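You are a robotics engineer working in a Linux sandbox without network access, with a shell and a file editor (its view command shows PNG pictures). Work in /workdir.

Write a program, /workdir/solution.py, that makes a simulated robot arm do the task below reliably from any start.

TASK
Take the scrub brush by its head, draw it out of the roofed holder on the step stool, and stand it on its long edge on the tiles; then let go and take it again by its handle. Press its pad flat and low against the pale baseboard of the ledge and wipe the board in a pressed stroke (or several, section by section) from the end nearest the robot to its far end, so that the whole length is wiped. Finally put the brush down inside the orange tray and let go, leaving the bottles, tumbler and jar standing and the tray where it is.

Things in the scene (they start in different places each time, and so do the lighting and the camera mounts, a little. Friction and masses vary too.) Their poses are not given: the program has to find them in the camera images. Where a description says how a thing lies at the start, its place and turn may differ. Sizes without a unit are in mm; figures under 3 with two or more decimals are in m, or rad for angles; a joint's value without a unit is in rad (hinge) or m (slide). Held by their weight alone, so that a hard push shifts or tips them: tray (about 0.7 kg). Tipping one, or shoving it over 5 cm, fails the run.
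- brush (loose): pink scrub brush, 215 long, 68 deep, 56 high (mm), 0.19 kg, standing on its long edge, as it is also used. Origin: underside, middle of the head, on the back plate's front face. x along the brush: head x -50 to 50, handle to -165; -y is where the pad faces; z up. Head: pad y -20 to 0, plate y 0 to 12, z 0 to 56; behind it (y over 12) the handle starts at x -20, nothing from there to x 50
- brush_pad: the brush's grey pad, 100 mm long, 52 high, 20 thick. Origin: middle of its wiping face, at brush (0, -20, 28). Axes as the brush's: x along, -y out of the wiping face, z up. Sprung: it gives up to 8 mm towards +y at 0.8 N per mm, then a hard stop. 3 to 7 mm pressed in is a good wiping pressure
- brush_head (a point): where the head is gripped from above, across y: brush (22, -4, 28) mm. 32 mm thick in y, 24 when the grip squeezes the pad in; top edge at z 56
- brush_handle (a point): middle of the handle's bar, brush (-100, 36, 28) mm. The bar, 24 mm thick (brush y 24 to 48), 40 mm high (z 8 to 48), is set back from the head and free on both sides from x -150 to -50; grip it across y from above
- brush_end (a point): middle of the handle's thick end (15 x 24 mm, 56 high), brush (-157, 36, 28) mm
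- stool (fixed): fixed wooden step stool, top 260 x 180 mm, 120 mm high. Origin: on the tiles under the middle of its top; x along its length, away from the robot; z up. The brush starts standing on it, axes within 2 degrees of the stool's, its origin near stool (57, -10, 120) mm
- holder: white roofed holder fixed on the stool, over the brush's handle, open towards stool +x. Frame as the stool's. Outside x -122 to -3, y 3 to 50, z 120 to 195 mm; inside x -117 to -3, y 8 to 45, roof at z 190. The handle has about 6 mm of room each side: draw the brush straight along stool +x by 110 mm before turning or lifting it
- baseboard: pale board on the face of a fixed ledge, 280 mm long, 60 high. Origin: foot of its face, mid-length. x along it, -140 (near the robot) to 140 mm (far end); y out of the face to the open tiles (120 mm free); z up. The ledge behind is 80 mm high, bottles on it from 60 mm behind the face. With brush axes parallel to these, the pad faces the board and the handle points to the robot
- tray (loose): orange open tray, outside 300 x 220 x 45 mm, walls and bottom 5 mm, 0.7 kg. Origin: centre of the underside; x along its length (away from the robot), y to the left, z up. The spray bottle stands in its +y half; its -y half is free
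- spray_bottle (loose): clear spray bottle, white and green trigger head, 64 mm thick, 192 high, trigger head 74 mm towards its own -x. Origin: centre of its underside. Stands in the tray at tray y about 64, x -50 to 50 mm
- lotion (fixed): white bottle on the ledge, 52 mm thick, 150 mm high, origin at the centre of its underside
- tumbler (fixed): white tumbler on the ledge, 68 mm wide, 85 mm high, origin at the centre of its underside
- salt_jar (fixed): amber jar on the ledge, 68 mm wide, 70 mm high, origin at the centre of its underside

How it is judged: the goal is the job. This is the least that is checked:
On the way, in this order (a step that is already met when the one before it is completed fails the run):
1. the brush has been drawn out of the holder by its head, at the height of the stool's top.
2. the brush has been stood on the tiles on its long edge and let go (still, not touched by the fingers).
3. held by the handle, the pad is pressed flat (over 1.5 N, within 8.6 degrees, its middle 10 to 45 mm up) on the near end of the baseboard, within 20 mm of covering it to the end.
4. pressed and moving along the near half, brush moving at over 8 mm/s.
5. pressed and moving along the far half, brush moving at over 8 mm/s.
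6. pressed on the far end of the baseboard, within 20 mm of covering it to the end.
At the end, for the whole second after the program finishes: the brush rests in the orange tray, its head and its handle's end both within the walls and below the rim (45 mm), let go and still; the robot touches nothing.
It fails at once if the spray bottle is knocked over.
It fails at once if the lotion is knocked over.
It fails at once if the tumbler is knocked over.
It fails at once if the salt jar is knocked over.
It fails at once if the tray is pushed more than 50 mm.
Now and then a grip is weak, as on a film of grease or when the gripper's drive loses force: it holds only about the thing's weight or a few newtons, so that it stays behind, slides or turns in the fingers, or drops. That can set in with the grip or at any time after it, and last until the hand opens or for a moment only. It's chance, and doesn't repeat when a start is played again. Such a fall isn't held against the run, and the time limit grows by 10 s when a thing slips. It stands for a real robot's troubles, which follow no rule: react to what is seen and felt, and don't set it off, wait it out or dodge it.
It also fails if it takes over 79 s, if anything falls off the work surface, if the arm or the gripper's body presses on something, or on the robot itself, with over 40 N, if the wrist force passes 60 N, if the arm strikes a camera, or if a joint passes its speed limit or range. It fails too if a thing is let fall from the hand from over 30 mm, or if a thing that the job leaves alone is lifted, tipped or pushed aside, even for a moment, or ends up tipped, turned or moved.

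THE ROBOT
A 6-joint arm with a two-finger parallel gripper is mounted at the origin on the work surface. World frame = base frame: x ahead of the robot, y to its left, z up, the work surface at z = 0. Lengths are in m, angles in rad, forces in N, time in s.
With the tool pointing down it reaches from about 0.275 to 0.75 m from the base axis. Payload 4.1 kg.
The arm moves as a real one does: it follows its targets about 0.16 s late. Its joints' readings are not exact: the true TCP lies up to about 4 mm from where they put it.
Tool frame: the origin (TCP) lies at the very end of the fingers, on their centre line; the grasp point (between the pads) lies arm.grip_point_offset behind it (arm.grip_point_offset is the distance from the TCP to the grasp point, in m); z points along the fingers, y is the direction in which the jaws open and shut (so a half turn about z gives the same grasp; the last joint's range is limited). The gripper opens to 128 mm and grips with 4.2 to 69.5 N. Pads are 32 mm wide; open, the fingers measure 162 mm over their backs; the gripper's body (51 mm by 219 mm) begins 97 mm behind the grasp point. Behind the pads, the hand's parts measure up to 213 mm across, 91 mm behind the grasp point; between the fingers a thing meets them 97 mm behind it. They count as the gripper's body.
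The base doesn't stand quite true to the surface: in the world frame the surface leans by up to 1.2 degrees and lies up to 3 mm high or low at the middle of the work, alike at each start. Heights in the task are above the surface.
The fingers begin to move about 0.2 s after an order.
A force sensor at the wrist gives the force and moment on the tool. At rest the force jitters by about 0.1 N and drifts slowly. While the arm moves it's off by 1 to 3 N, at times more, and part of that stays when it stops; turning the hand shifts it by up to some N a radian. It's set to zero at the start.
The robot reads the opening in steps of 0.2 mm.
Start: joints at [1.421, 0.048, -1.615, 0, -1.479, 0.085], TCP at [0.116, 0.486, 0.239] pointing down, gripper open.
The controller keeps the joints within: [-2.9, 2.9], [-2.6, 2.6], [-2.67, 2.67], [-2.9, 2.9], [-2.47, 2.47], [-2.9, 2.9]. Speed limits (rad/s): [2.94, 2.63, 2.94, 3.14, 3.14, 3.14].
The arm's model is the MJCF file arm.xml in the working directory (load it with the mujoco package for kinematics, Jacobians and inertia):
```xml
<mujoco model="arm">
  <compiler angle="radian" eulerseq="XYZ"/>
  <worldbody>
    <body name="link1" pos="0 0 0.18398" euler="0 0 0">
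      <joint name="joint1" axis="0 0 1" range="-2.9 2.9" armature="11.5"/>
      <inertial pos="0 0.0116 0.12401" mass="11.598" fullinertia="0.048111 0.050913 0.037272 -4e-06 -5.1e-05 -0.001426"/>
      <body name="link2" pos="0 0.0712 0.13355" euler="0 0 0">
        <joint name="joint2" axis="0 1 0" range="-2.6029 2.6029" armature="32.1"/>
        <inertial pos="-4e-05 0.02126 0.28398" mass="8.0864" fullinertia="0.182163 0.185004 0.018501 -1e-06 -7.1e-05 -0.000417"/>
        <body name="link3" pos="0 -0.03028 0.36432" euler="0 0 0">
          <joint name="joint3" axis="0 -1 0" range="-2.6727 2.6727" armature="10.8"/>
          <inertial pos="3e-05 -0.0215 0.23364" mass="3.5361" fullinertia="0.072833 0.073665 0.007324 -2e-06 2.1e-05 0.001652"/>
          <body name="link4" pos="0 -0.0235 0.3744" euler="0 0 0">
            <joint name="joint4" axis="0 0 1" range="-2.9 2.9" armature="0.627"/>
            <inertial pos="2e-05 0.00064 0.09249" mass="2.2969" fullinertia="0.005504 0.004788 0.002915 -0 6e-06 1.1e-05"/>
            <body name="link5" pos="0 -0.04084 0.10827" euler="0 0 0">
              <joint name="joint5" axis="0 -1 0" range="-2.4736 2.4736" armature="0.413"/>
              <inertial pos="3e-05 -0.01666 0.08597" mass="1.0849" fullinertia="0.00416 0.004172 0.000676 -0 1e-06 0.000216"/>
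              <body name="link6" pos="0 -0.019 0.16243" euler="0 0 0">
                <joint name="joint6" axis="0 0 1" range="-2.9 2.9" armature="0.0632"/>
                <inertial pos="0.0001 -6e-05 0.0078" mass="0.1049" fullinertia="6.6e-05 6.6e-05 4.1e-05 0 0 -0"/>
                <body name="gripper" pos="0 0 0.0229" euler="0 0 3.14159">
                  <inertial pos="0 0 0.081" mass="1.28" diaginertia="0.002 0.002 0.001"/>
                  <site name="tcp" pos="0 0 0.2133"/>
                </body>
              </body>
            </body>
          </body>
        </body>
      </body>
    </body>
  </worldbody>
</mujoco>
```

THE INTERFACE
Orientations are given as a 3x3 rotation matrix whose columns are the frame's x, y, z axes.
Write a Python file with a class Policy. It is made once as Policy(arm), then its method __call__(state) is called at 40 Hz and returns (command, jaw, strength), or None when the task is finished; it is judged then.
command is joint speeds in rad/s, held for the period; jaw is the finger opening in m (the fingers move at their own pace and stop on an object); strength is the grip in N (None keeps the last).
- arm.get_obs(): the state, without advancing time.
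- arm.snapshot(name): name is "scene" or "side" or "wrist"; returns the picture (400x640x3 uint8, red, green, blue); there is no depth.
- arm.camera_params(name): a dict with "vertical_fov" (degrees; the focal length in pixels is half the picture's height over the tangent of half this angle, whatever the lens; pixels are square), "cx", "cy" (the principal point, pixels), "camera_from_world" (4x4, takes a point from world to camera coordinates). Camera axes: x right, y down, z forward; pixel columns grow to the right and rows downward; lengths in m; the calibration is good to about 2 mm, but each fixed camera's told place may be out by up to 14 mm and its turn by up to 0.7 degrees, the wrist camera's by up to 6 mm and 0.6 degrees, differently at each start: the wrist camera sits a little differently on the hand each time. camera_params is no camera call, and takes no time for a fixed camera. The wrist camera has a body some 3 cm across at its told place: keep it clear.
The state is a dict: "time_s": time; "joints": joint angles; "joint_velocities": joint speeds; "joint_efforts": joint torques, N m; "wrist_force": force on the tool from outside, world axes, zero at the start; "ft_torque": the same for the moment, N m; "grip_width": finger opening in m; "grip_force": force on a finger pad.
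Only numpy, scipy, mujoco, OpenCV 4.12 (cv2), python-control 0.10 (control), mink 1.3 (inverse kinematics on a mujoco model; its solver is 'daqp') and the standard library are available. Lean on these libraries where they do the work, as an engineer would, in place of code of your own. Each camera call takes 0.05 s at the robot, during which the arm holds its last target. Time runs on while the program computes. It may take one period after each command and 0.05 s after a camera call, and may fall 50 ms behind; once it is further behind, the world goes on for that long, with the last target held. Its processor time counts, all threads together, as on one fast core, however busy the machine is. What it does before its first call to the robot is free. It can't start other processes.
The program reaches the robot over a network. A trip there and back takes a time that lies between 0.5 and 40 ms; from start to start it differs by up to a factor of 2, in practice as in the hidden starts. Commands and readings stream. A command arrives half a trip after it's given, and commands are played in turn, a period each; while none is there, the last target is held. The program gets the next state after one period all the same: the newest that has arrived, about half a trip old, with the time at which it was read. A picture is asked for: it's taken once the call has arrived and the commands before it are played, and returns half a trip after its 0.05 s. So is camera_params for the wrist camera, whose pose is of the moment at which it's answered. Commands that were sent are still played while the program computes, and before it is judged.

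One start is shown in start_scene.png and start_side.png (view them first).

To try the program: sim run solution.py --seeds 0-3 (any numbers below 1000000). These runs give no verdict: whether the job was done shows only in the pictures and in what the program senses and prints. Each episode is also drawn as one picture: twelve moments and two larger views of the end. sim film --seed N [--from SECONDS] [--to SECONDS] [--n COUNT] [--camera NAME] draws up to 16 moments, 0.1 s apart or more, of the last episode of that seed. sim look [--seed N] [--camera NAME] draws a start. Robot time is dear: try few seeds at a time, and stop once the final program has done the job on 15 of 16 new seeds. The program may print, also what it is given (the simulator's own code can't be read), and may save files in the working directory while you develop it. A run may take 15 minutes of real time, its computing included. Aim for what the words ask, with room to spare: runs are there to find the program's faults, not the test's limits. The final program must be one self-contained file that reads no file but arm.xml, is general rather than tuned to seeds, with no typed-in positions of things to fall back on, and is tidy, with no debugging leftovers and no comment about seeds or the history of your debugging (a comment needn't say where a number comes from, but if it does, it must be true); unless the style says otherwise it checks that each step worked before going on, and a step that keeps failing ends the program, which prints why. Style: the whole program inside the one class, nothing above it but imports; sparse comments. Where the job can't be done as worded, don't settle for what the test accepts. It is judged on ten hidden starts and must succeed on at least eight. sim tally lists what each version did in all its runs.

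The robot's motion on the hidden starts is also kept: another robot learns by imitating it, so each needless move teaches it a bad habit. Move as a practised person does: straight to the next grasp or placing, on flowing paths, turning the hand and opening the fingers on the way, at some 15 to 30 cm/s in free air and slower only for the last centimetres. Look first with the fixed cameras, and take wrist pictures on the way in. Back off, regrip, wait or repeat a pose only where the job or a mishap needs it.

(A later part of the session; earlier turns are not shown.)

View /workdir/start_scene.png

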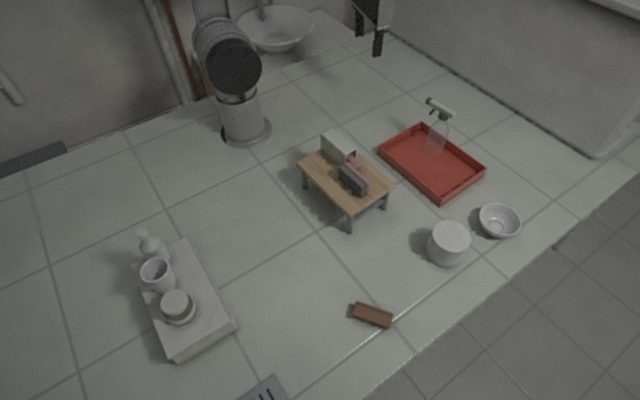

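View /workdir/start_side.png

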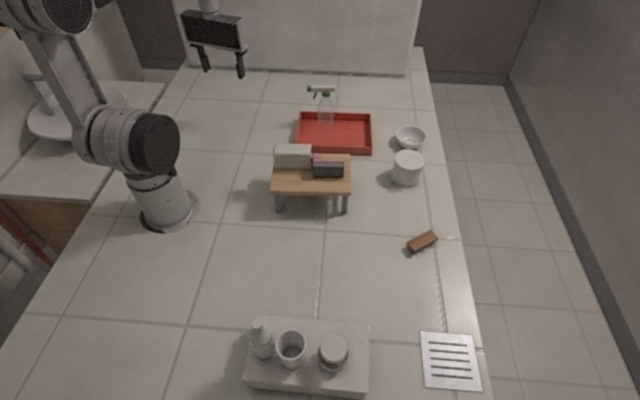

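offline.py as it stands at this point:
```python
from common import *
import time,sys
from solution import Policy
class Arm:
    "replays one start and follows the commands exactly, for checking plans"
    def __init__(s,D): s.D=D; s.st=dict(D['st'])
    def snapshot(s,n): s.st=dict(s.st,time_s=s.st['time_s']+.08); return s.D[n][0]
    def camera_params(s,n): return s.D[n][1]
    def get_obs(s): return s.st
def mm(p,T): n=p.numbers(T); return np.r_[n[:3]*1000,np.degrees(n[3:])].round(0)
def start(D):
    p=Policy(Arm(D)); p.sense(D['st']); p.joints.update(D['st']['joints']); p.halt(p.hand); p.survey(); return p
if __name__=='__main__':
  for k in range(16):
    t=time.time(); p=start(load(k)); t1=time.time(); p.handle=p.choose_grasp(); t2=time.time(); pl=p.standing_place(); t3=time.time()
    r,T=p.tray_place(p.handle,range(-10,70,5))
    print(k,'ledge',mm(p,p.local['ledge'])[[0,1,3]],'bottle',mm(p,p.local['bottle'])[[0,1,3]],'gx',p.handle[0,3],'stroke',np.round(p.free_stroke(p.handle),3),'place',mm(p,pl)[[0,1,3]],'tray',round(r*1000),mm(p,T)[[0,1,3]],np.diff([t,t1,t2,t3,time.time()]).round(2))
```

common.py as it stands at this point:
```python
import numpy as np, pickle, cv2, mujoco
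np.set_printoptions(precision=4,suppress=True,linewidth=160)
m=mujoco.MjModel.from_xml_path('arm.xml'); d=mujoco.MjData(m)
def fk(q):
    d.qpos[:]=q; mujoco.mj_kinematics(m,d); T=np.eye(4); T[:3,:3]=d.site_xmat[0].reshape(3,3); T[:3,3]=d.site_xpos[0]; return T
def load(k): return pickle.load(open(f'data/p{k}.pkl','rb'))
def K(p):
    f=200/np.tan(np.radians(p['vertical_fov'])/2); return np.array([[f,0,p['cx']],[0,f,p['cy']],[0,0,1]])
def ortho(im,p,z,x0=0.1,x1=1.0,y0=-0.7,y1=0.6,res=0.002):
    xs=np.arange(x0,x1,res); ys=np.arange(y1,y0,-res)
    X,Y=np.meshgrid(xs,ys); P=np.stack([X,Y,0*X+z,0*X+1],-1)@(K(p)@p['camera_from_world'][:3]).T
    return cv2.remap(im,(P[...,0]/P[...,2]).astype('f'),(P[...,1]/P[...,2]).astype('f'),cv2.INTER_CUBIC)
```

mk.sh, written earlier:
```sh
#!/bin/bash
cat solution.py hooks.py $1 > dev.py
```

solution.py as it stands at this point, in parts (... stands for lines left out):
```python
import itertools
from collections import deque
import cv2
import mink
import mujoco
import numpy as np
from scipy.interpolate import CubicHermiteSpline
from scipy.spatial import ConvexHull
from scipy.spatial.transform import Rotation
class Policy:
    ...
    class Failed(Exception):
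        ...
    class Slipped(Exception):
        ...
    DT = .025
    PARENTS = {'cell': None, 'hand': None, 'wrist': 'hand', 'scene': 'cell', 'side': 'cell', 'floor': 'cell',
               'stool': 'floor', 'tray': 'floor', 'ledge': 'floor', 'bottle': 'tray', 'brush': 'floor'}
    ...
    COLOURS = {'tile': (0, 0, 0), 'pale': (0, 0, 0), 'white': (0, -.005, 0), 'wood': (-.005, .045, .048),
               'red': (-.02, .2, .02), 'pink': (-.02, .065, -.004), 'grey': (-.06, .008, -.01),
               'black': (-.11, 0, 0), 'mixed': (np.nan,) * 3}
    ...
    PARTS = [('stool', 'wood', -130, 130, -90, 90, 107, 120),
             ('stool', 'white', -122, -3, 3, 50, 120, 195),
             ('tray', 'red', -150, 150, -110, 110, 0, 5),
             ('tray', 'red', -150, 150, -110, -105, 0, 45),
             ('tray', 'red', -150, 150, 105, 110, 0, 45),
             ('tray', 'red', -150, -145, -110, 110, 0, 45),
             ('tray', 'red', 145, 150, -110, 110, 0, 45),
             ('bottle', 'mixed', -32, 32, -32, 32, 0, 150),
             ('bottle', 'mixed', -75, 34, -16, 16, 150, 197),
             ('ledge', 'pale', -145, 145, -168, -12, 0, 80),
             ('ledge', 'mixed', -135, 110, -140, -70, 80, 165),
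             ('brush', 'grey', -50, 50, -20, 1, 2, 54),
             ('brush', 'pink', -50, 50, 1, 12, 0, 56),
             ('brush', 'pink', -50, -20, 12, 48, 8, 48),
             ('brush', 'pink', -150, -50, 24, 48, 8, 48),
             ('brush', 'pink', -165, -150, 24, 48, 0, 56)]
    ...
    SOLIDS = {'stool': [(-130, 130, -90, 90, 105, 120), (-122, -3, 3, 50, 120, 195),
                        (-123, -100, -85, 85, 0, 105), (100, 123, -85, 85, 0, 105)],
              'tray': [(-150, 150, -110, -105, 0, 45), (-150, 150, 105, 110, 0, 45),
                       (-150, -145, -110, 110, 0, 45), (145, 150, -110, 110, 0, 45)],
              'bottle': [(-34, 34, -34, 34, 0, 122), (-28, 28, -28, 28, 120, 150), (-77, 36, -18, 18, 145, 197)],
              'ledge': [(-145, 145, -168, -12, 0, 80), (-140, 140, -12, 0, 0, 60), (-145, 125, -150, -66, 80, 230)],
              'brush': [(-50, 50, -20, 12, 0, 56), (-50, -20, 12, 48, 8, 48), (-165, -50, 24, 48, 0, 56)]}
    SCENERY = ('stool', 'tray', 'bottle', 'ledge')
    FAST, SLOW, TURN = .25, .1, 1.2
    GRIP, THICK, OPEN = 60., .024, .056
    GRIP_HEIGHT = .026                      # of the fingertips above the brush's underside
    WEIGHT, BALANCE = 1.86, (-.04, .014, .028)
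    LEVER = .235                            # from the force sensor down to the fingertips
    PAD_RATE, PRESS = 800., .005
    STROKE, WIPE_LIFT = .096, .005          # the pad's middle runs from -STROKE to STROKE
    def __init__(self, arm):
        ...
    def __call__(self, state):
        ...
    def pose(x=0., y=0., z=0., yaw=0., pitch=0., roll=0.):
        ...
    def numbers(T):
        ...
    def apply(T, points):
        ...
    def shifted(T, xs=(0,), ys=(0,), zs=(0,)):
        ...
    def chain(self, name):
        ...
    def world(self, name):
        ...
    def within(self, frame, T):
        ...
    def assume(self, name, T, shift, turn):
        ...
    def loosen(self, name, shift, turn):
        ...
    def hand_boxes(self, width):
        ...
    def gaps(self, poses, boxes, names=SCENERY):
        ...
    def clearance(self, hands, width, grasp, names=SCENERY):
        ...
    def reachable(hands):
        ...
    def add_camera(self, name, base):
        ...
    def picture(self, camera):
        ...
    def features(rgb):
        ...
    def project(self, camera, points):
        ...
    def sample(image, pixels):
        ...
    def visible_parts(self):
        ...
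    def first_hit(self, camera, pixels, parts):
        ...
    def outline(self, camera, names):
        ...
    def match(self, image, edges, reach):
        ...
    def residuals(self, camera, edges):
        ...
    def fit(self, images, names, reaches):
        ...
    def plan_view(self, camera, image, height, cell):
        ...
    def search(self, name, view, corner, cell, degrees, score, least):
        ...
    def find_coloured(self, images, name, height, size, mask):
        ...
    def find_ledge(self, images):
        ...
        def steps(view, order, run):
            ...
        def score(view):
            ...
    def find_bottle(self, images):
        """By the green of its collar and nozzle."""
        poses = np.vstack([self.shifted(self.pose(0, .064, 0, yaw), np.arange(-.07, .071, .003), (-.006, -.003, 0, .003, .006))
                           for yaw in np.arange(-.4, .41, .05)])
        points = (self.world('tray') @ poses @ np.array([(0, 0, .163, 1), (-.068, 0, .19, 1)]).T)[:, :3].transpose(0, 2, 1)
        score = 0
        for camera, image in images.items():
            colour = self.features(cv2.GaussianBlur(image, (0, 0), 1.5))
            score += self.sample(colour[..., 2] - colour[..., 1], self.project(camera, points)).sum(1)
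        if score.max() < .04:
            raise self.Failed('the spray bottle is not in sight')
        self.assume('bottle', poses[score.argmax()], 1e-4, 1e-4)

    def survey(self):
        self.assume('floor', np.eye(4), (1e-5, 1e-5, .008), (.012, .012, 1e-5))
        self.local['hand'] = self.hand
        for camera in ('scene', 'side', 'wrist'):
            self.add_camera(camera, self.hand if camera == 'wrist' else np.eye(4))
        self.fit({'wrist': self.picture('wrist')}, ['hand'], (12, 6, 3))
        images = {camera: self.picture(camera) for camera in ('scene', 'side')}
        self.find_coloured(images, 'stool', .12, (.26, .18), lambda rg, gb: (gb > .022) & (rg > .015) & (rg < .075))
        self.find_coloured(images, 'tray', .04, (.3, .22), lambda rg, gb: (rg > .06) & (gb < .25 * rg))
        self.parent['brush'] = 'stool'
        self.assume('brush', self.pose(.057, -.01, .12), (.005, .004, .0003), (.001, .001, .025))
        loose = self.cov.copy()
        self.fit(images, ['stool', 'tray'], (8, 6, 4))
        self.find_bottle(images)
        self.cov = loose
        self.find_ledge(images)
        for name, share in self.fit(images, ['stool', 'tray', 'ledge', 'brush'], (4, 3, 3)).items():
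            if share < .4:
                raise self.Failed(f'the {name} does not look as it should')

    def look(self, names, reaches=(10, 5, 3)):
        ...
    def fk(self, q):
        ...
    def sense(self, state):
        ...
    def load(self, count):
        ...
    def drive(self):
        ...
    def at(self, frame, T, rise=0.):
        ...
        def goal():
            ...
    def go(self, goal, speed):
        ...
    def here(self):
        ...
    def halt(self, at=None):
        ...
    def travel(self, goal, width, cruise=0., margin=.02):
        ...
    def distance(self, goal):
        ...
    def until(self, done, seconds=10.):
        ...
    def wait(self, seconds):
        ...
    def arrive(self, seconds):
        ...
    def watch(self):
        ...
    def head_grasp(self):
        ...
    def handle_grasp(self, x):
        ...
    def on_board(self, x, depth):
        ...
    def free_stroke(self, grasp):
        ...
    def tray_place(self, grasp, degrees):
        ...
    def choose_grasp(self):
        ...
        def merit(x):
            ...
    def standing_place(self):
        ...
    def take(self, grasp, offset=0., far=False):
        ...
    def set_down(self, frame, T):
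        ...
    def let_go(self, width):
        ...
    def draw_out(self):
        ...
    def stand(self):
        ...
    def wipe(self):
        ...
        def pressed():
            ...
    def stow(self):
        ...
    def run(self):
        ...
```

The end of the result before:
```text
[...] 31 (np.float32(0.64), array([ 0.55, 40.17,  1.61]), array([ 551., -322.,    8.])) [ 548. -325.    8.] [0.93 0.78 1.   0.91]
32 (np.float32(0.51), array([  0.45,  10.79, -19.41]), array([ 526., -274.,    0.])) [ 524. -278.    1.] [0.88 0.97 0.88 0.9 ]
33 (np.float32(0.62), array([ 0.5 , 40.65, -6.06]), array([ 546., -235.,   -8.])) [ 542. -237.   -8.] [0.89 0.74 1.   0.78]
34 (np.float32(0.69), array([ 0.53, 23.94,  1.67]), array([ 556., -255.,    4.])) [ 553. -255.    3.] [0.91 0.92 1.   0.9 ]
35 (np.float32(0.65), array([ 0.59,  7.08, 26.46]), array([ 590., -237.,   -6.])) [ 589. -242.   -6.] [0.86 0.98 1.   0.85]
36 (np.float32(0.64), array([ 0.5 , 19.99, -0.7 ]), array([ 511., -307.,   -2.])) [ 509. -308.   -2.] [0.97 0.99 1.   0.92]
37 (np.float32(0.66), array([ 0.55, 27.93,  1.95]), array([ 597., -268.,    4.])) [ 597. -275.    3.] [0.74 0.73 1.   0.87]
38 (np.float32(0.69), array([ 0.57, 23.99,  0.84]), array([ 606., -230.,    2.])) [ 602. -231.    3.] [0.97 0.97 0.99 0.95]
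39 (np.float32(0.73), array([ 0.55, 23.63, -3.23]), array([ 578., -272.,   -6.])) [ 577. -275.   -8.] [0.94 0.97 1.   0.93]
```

```bash
cd /workdir; OMP_NUM_THREADS=1 python t7.py 22 37 23
```

View /workdir/m1.png

```text
22 (np.float32(0.49), array([  0.48,  -1.26, -52.49]), array([ 598., -222.,   -2.])) [ 597. -226.   -3.] [0.59 0.44 0.64 0.46]
37 (np.float32(0.66), array([ 0.55, 27.93,  1.95]), array([ 597., -268.,    4.])) [ 597. -275.    3.] [0.74 0.73 1.   0.87]
23 (np.float32(0.53), array([  0.47,  -7.15, -39.58]), array([ 572., -254.,   -8.])) [ 567. -257.   -8.] [0.87 0.86 1.   0.9 ]
```

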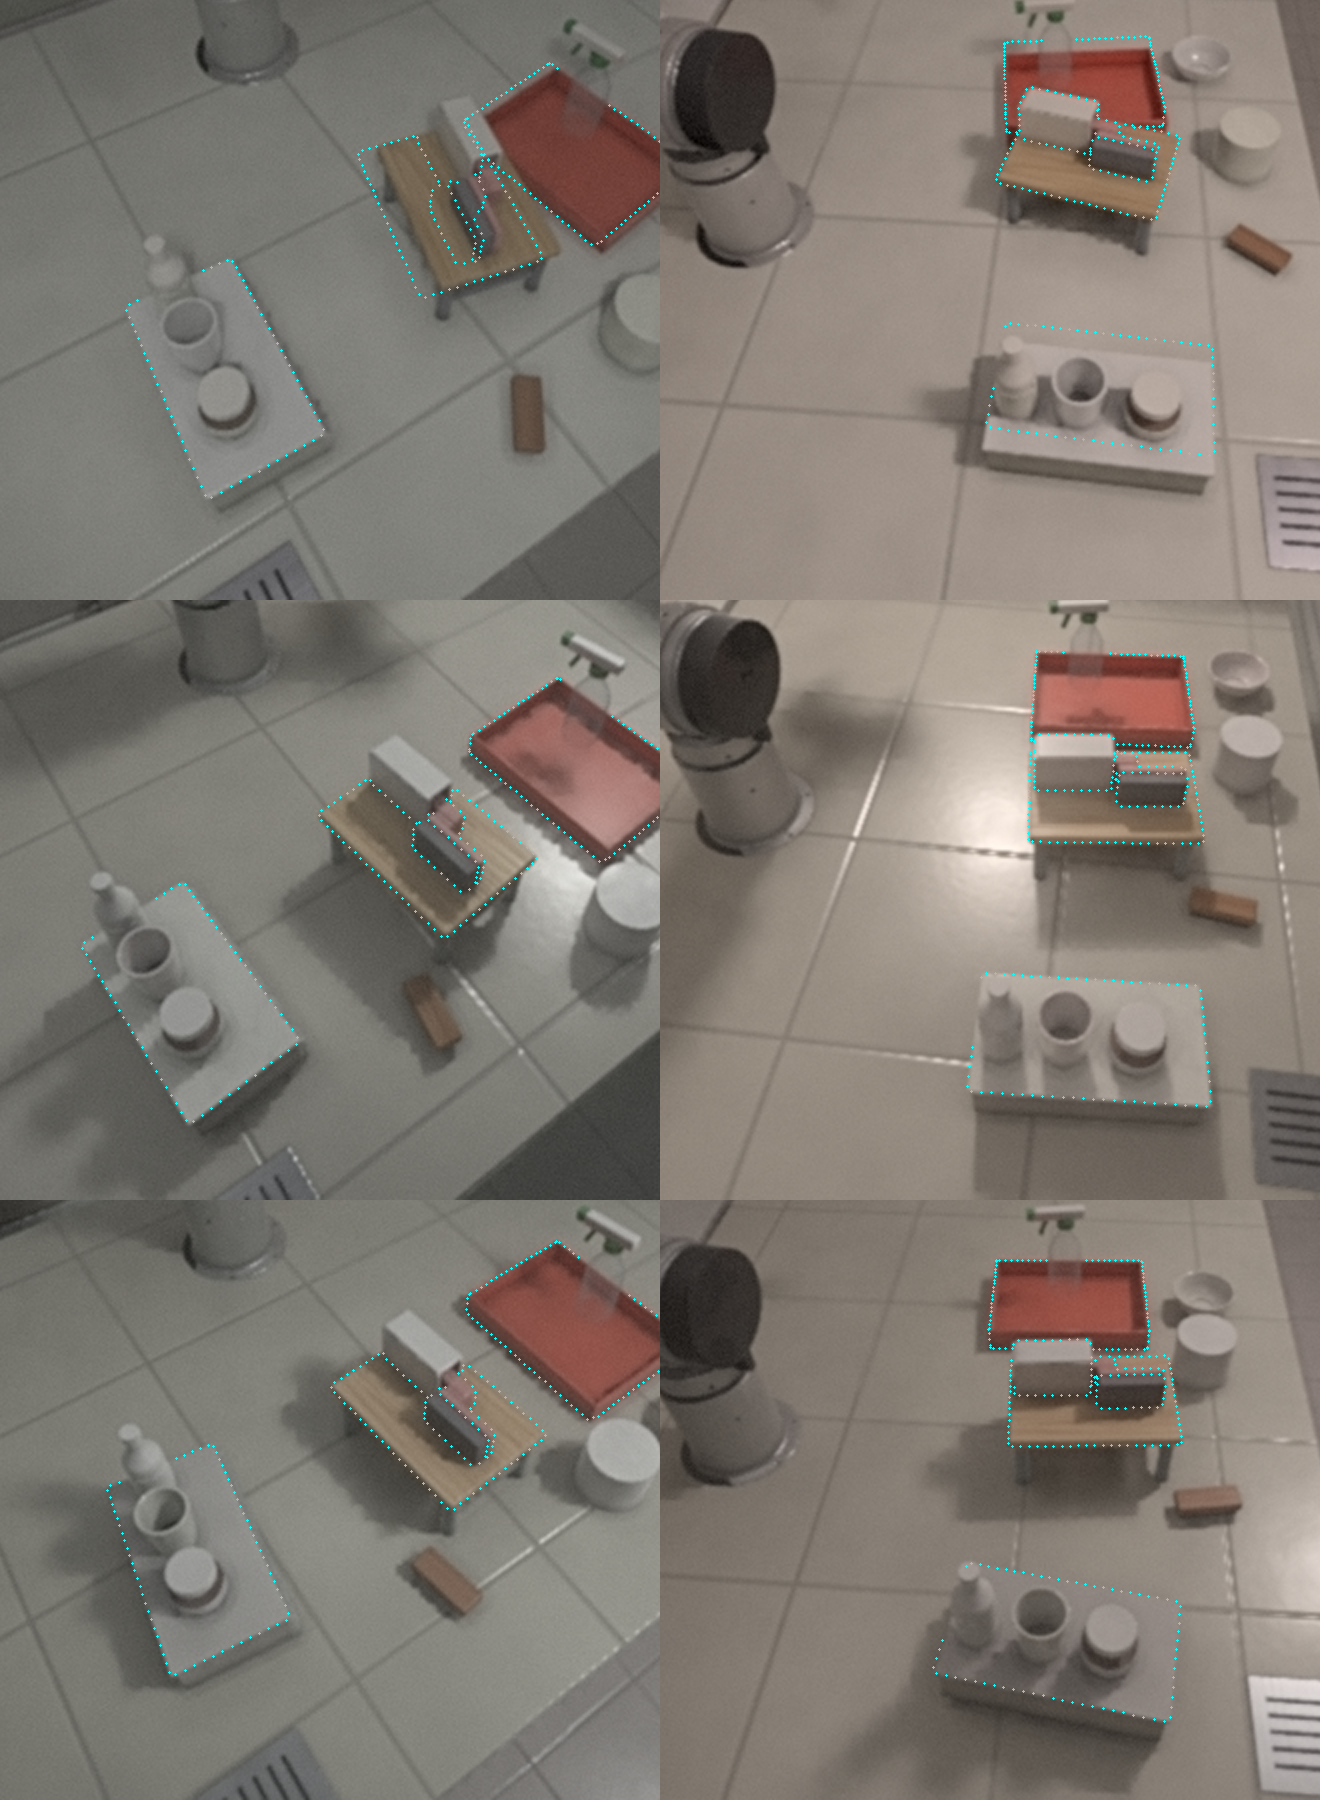

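```bash
cd /workdir; sed -i "s/self.fit(images, \['stool', 'tray'\], (8, 6, 4))/self.fit(images, ['stool', 'tray'], (18, 12, 8, 5, 3))/" solution.py; OMP_NUM_THREADS=1 python t7.py | sed 's/np.float32//; s/array//g'; sed -i 's/range(16)/range(40)/' offline.py;  OMP_NUM_THREADS=1 python offline.py
```

```text
0 ((0.73), ([ 0.61, 37.03, -6.97]), ([ 592., -225.,   -8.])) [ 590. -228.   -9.] [0.91 0.96 1.   0.86]
1 ((0.75), ([ 0.61, 28.  ,  0.  ]), ([ 622., -270.,    0.])) [ 620. -273.    0.] [0.91 0.97 1.   0.9 ]
2 ((0.6), ([ 0.51, 32.24,  0.63]), ([ 558., -270.,   -6.])) [ 556. -272.   -6.] [0.98 0.97 1.   0.89]
3 ((0.7), ([ 0.57, 32.  ,  4.  ]), ([ 582., -334.,    0.])) [ 577. -334.    0.] [0.97 0.98 1.   0.93]
4 ((0.63), ([ 0.55, 23.94, -1.67]), ([ 543., -226.,   -4.])) [ 543. -228.   -4.] [0.94 0.99 0.93 0.85]
5 ((0.66), ([ 0.57, 44.  , -4.  ]), ([ 602., -246.,    0.])) [ 602. -249.   -0.] [0.89 0.95 1.   0.91]
6 ((0.67), ([ 0.59, 33.74,  4.79]), ([ 570., -308.,    6.])) [ 564. -311.    6.] [0.92 0.87 1.   0.9 ]
7 ((0.71), ([ 0.6 , 35.91, -2.51]), ([ 597., -249.,   -4.])) [ 595. -254.   -4.] [0.92 0.99 1.   0.83]
8 ((0.61), ([ 0.57, 27.93, -1.95]), ([ 558., -343.,   -4.])) [ 555. -346.   -4.] [0.98 0.96 1.   0.96]
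9 ((0.57), ([ 0.49, 23.87, -2.51]), ([ 525., -314.,   -6.])) [ 526. -318.   -7.] [0.9  0.97 1.   0.81]
10 ((0.71), ([ 0.57, 38.26, -0.89]), ([ 504., -207.,   -4.])) [ 499. -212.   -3.] [0.88 0.74 0.93 0.78]
11 ((0.67), ([ 0.55, 28.  ,  4.  ]), ([ 566., -266.,    0.])) [ 564. -270.    1.] [0.96 0.98 1.   0.94]
12 ((0.76), ([ 0.61, 24.  ,  4.  ]), ([ 570., -234.,    0.])) [ 566. -236.    1.] [0.92 0.98 1.   0.94]
13 ((0.62), ([ 0.51, 27.93,  1.95]), ([ 556., -311.,    4.])) [ 551. -315.    5.] [0.97 1.   0.94 0.88]
14 ((0.64), ([  0.51, -38.66,   5.4 ]), ([ 586., -240.,   -6.])) [ 581. -243.   -7.] [0.96 0.93 1.   0.92]
15 ((0.71), ([ 0.57, 22.1 ,  2.77]), ([ 532., -204.,    4.])) [ 528. -208.    5.] [0.97 0.99 0.99 0.94]
16 ((0.6), ([ 0.53, 20.45, -1.34]), ([ 562., -266.,    0.])) [ 561. -272.    2.] [0.89 0.99 0.97 0.91]
17 ((0.68), ([ 0.58, 23.99,  0.84]), ([ 527., -273.,    2.])) [ 523. -279.    4.] [0.92 0.99 1.   0.96]
18 ((0.72), ([ 0.6 , 27.62,  2.31]), ([ 588., -260.,    4.])) [ 583. -264.    4.] [0.92 0.97 1.   0.9 ]
19 ((0.69), ([ 0.56, 32.  ,  4.  ]), ([ 574., -226.,    0.])) [ 572. -228.   -1.] [0.96 0.99 0.99 0.95]
20 ((0.7), ([ 0.61, 33.93, -2.67]), ([ 560., -319.,   -4.])) [ 555. -322.   -4.] [0.96 0.92 1.   0.93]
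21 ((0.7), ([ 0.58, 19.85,  4.7 ]), ([ 598., -235.,    2.])) [ 596. -236.    3.] [0.97 0.99 1.   0.91]
22 ((0.64), ([ 0.55, 21.48, -0.85]), ([ 594., -238.,    0.])) [ 594. -242.   -2.] [0.97 0.99 1.   0.96]
23 ((0.61), ([ 0.5 , 28.28,  0.06]), ([ 568., -254.,   -8.])) [ 567. -257.   -8.] [0.86 0.85 1.   0.9 ]
24 ((0.68), ([ 0.58, 24.  ,  0.  ]), ([ 550., -238.,    0.])) [ 550. -240.   -1.] [0.91 0.95 0.97 0.95]
25 ((0.7), ([ 0.54, 21.5 ,  3.41]), ([ 550., -302.,    6.])) [ 543. -308.    7.] [0.93 0.99 1.   0.93]
26 ((0.72), ([ 0.58, 20.13,  3.3 ]), ([ 544., -288.,   -2.])) [ 540. -289.   -2.] [0.95 0.91 1.   0.92]
27 ((0.64), ([ 0.54, 24.29,  1.47]), ([ 571., -227.,   -6.])) [ 567. -229.   -6.] [0.98 0.99 0.99 0.93]
28 ((0.66), ([ 0.55, 31.75,  4.13]), ([ 580., -251.,    6.])) [ 580. -254.    5.] [0.96 0.98 1.   0.96]
29 ((0.71), ([ 0.6, 20. ,  0. ]), ([ 618., -226.,    0.])) [ 612. -230.    2.] [0.95 0.89 1.   0.92]
30 ((0.72), ([ 0.58, 32.  ,  0.  ]), ([ 574., -250.,    0.])) [ 569. -253.    2.] [0.97 0.98 1.   0.92]
31 ((0.65), ([ 0.55, 39.61,  5.57]), ([ 547., -323.,    8.])) [ 547. -325.    8.] [0.93 0.79 1.   0.91]
32 ((0.54), ([ 0.48, 36.  ,  0.  ]), ([ 526., -274.,    0.])) [ 525. -278.    1.] [0.88 0.97 0.88 0.9 ]
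33 ((0.63), ([ 0.51, 44.61, -6.62]), ([ 542., -234.,   -8.])) [ 541. -237.   -8.] [0.89 0.72 1.   0.78]
34 ((0.69), ([ 0.52, 23.94,  1.67]), ([ 551., -251.,    4.])) [ 552. -254.    3.] [0.91 0.93 1.   0.9 ]
35 ((0.64), ([ 0.58,  7.49, 30.43]), ([ 590., -241.,   -6.])) [ 589. -242.   -6.] [0.86 0.98 1.   0.85]
36 ((0.71), ([ 0.56, 24.  ,  0.  ]), ([ 510., -302.,    0.])) [ 509. -307.   -2.] [0.98 0.98 1.   0.92]
37 ((0.68), ([ 0.55, 27.23,  1.87]), ([ 601., -272.,    4.])) [ 597. -275.    3.] [0.76 0.72 1.   0.87]
38 ((0.69), ([ 0.57, 20.  ,  0.  ]), ([ 610., -226.,    0.])) [ 603. -230.    3.] [0.97 0.97 1.   0.95]
39 ((0.74), ([ 0.56, 20.23,  1.29]), ([ 578., -272.,   -6.])) [ 576. -274.   -8.] [0.94 0.97 1.   0.93]
0 ledge [ 590. -228.   -9.] bottle [-10.  61.   3.] gx -0.124 stroke [0 0 0] place [-270.  -90.    0.] tray 14 [ 41. -18.  30.] [0.27 0.03 0.02 0.02]
1 ledge [ 620. -273.    0.] bottle [23. 64. -6.] gx -0.1 stroke [-0.096  0.096  0.037] place [-105.   66.    0.] tray 18 [ 48. -38.  25.] [0.27 0.03 0.01 0.02]
2 ledge [ 556. -272.   -6.] bottle [ 41.  58. -14.] gx -0.1 stroke [-0.096  0.096  0.013] place [-90.  54.   0.] tray 19 [ 48. -54.  15.] [0.28 0.03 0.01 0.02]
3 ledge [ 577. -334.    0.] bottle [  8.  58. -14.] gx -0.1 stroke [-0.096  0.096  0.062] place [-90.  66.   0.] tray 16 [ 41. -23.  30.] [0.26 0.03 0.01 0.02]
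4 ledge [ 543. -228.   -4.] bottle [38. 58.  3.] gx -0.1 stroke [-0.096  0.096  0.014] place [-90.  54.   0.] tray 20 [ 48. -43.  20.] [0.26 0.03 0.01 0.02]
5 ledge [ 602. -249.   -0.] bottle [-1. 61. -6.] gx -0.1 stroke [-0.096  0.096  0.044] place [-90.  66.   0.] tray 13 [ 35. -28.  30.] [0.25 0.03 0.01 0.02]
6 ledge [ 564. -311.    6.] bottle [  2.  58. -11.] gx -0.124 stroke [-0.096  0.096  0.013] place [-90.  54.   0.] tray 16 [ 42. -38.  20.] [0.26 0.03 0.01 0.02]
7 ledge [ 595. -254.   -4.] bottle [-34.  58.  -3.] gx -0.124 stroke [-0.096  0.096  0.013] place [-120.   54.    0.] tray 11 [82. 40. 60.] [0.27 0.03 0.01 0.02]
8 ledge [ 555. -346.   -4.] bottle [ 2. 61.  0.] gx -0.1 stroke [-0.096  0.096  0.189] place [-90.  66.   0.] tray 13 [ 35. -28.  30.] [0.25 0.03 0.01 0.02]
9 ledge [ 526. -318.   -7.] bottle [41. 61.  9.] gx -0.1 stroke [-0.096  0.096  0.054] place [-90.  66.   0.] tray 18 [ 48. -54.  15.] [0.26 0.03 0.01 0.02]
10 ledge [ 499. -212.   -3.] bottle [-19.  61.  -6.] gx -0.124 stroke [-0.096 -0.024  0.001] place [-270. -126.   -0.] tray 12 [ 35. -23.  30.] [0.26 0.03 0.02 0.02]
11 ledge [ 564. -270.    1.] bottle [11. 58.  3.] gx -0.124 stroke [-0.096  0.096  0.013] place [-150.   66.    0.] tray 17 [ 54. -28.  25.] [0.23 0.03 0.01 0.02]
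12 ledge [ 566. -236.    1.] bottle [44. 58. -6.] gx -0.1 stroke [-0.096  0.096  0.088] place [-90.  66.   0.] tray 17 [ 48. -28.  20.] [0.26 0.03 0.01 0.02]
13 ledge [ 551. -315.    5.] bottle [50. 58.  9.] gx -0.1 stroke [-0.096  0.096  0.013] place [-90.  54.   0.] tray 18 [ 48. -54.  10.] [0.25 0.03 0.01 0.02]
14 ledge [ 581. -243.   -7.] bottle [-49.  58. -11.] gx -0.124 stroke [-0.096  0.096  0.002] place [-210.   18.    0.] tray 14 [64. 40. 60.] [0.25 0.03 0.01 0.02]
15 ledge [ 528. -208.    5.] bottle [29. 58. -9.] gx -0.1 stroke [-0.096  0.096  0.089] place [-90.  66.   0.] tray 18 [ 47. -23.  30.] [0.25 0.03 0.01 0.02]
16 ledge [ 561. -272.    2.] bottle [32. 61. -6.] gx -0.1 stroke [-0.096  0.096  0.013] place [-90.  54.   0.] tray 23 [ 48. -33.  25.] [0.26 0.03 0.01 0.02]
17 ledge [ 523. -279.    4.] bottle [-10.  58.   3.] gx -0.124 stroke [-0.096  0.096  0.105] place [-90.  66.   0.] tray 12 [ 35. -23.  30.] [0.24 0.03 0.01 0.02]
18 ledge [ 583. -264.    4.] bottle [-37.  61.   3.] gx -0.124 stroke [-0.096  0.096  0.089] place [-90.  66.   0.] tray 11 [76. 40. 60.] [0.25 0.03 0.01 0.02]
19 ledge [ 572. -228.   -1.] bottle [ 2. 58. -9.] gx -0.124 stroke [-0.096  0.096  0.013] place [-90.  54.   0.] tray 16 [ 42. -28.  25.] [0.23 0.03 0.01 0.02]
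20 ledge [ 555. -322.   -4.] bottle [11. 58.  9.] gx -0.124 stroke [-0.096  0.096  0.158] place [-90.  66.   0.] tray 17 [ 48. -38.  20.] [0.23 0.03 0.01 0.02]
21 ledge [ 596. -236.    3.] bottle [-1. 61. -3.] gx -0.124 stroke [-0.096  0.096  0.013] place [-90.  54.   0.] tray 17 [ 42. -28.  25.] [0.22 0.03 0.01 0.02]
22 ledge [ 594. -242.   -2.] bottle [-46.  61.   3.] gx -0.124 stroke [-0.096  0.096  0.059] place [-90.  66.   0.] tray 11 [70. 40. 60.] [0.22 0.03 0.01 0.02]
23 ledge [ 567. -257.   -8.] bottle [-7. 61.  3.] gx -0.124 stroke [-0.096  0.096  0.015] place [-60.  66.   0.] tray 14 [ 47. -18.  30.] [0.22 0.03 0.01 0.02]
24 ledge [ 550. -240.   -1.] bottle [23. 61. -3.] gx -0.1 stroke [-0.096  0.096  0.101] place [-90.  66.   0.] tray 19 [ 41. -23.  30.] [0.22 0.03 0.01 0.02]
25 ledge [ 543. -308.    7.] bottle [14. 58. -6.] gx -0.1 stroke [-0.096  0.096  0.025] place [-105.   66.    0.] tray 16 [ 41. -23.  30.] [0.23 0.03 0.01 0.02]
26 ledge [ 540. -289.   -2.] bottle [-34.  61.   0.] gx -0.124 stroke [-0.096  0.096  0.148] place [-90.  66.   0.] tray 11 [ 34. -13.  35.] [0.24 0.03 0.01 0.02]
27 ledge [ 567. -229.   -6.] bottle [11. 58.  9.] gx -0.124 stroke [-0.096  0.096  0.101] place [-90.  66.   0.] tray 17 [ 48. -38.  20.] [0.24 0.03 0.01 0.02]
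28 ledge [ 580. -254.    5.] bottle [26. 58.  9.] gx -0.1 stroke [-0.096  0.096  0.013] place [-90.  54.   0.] tray 17 [ 42. -38.  25.] [0.25 0.03 0.01 0.02]
29 ledge [ 612. -230.    2.] bottle [-40.  58. -11.] gx -0.124 stroke [-0.096  0.096  0.013] place [-90.  54.   0.] tray 13 [70. 40. 60.] [0.25 0.03 0.01 0.02]
30 ledge [ 569. -253.    2.] bottle [47. 61. -6.] gx -0.1 stroke [-0.096  0.096  0.013] place [-135.   54.    0.] tray 21 [ 48. -49.  15.] [0.26 0.03 0.01 0.02]
31 ledge [ 547. -325.    8.] bottle [53. 61.  3.] gx -0.1 stroke [-0.096  0.096  0.177] place [-90.  66.   0.] tray 20 [ 48. -49.  10.] [0.25 0.03 0.01 0.02]
32 ledge [ 525. -278.    1.] bottle [ 47.  58. -11.] gx -0.1 stroke [-0.096  0.096  0.098] place [-90.  66.   0.] tray 21 [ 48. -49.  15.] [0.26 0.03 0.01 0.02]
33 ledge [ 541. -237.   -8.] bottle [-10.  61.  -9.] gx -0.124 stroke [-0.096  0.096  0.029] place [-150.   66.    0.] tray 14 [ 42. -28.  25.] [0.25 0.03 0.01 0.02]
34 ledge [ 552. -254.    3.] bottle [23. 58.  3.] gx -0.1 stroke [-0.096  0.096  0.06 ] place [-150.   66.    0.] tray 17 [ 42. -38.  25.] [0.25 0.03 0.01 0.02]
35 ledge [ 589. -242.   -6.] bottle [-25.  61.  -9.] gx -0.075 stroke [0.039 0.096 0.002] place [-270.  -18.    0.] tray 4 [12.  2. 45.] [0.25 0.03 0.02 0.02]
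36 ledge [ 509. -307.   -2.] bottle [-25.  58. -11.] gx -0.124 stroke [-0.096  0.096  0.156] place [-90.  66.   0.] tray 14 [88. 40. 60.] [0.25 0.03 0.01 0.02]
37 ledge [ 597. -275.    3.] bottle [-49.  58.   6.] gx -0.124 stroke [-0.096  0.096  0.032] place [-75.  66.   0.] tray 10 [66. 44. 65.] [0.26 0.03 0.01 0.02]
38 ledge [ 603. -230.    3.] bottle [ 29.  58. -11.] gx -0.1 stroke [-0.096  0.096  0.048] place [-90.  66.   0.] tray 23 [ 48. -33.  25.] [0.25 0.03 0.01 0.02]
39 ledge [ 576. -274.   -8.] bottle [11. 58. -9.] gx -0.124 stroke [-0.096  0.096  0.057] place [-165.   66.    0.] tray 15 [ 42. -39.  15.] [0.23 0.03 0.01 0.02]
```

```bash
cd /workdir; sed -i "s/(0, 0, .163, 1), (-.068, 0, .19, 1)/(0, 0, .16, 1), (-.068, 0, .187, 1)/" solution.py; ./mk.sh; sim run dev.py --seeds 1; cat > plot.py <<'E'
from common import *
import sys, matplotlib; matplotlib.use('Agg'); import matplotlib.pyplot as P
R=pickle.load(open(f'data/r{sys.argv[1]}.pkl','rb')); L=R['log']
t=np.array([l['st']['time_s'] for l in L]); H=np.array([l['hand'] for l in L]); C=np.array([l['cmd'] for l in L]); F=np.array([l['load'] for l in L])
f,a=P.subplots(6,1,figsize=(20,17),sharex=True)
a[0].plot(t,H[:,:3,3]); a[0].plot(t,np.arctan2(H[:,1,0],H[:,0,0])/3,'k'); a[0].set_ylabel('pos')
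v=np.diff(H[:,:3,3],axis=0)/np.diff(t)[:,None]; a[1].plot(t[1:],v,lw=.7); a[1].plot(t[1:],np.linalg.norm(v,axis=1),'k')
a[2].plot(t,F[:,:3]); a[3].plot(t,F[:,3:]); a[3].plot(t,[-.3*l['weigh'] for l in L],'k:'); a[3].set_ylim(-.6,1.3)
a[4].plot(t,[l['st']['grip_width']*1000 for l in L]); a[4].plot(t,[l['st']['grip_force'] for l in L]); a[4].plot(t,[l['cpu']*1000 for l in L],'r',lw=.5); a[4].set_ylim(0,130)
B=np.array([(np.linalg.inv(l['ledge'])@l['hand']@np.linalg.inv(l['grasp']))[:3,3] if l['grasp'] is not None else [np.nan]*3 for l in L])*1000
a[5].plot(t,B[:,0]/10); a[5].plot(t,20-B[:,1]); a[5].plot(t,B[:,2]); a[5].plot(t,F[:,3]/.233/.8,'r'); a[5].set_ylim(-12,12)
for x in a:
    x.grid()
    for r in R['raw']: x.axvline(r[1],c='m',lw=.4)
if len(sys.argv)>2: a[0].set_xlim(float(sys.argv[2]),float(sys.argv[3]))
P.tight_layout(); P.savefig('m1.png',dpi=90)
I=[]
for tt,d,r,W in R['fits'][3:]:
    for c,(i,pts) in d.items():
        im=R['raw'][i][2].copy()
        for p in pts: im[int(p[1]+.5),int(p[0]+.5)]=(0,255,255)
        cv2.putText(im,f"{tt:.1f} "+' '.join(f'{k[:2]}{v:.2f}' for k,v in r.items()),(5,390),0,.6,(255,255,0),1); I.append(im)
while len(I)%3: I.append(I[0]*0)
if I: cv2.imwrite('m2.png',np.vstack([np.hstack(I[i:i+3]) for i in range(0,len(I),3)][-5:])[...,::-1])
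E
python plot.py 0
```

```text
seed 1: ran (10.54 s, 0.3 s of it while the program computed)
  peaks (forces smoothed over 0.04 s; joint_speed as a share of its limit): {'wrist_N': 28.27, 'joint_speed': 0.39}
  printed:
    0.28 survey {'stool': [565.2, 45.0, 15.3], 'tray': [465.4, 447.1, 8.1], 'ledge': [619.9, -273.4, 0.4], 'bottle': [20.0, 67.0, -8.6]}
    0.28 place [-105.0, 66.0, 0.0, 0.0, 0.0, 0.0] handle -0.1 stroke [-0.096  0.096  0.037]
    4.58 took [20.6, 0.0, 26.7, 0.0, -0.1, 0.0] w 0.0229
    9.16 let go at [515.1, -211.3, -0.3, 0.7, -0.1, -0.0]
    Stopped: the hand has run into something.
    log 0
seed 1 drawn, picture: /workdir/pics/film_42_1.png
1 run
```

View /workdir/m1.png

View /workdir/pics/film_42_1.png

View /workdir/m2.png

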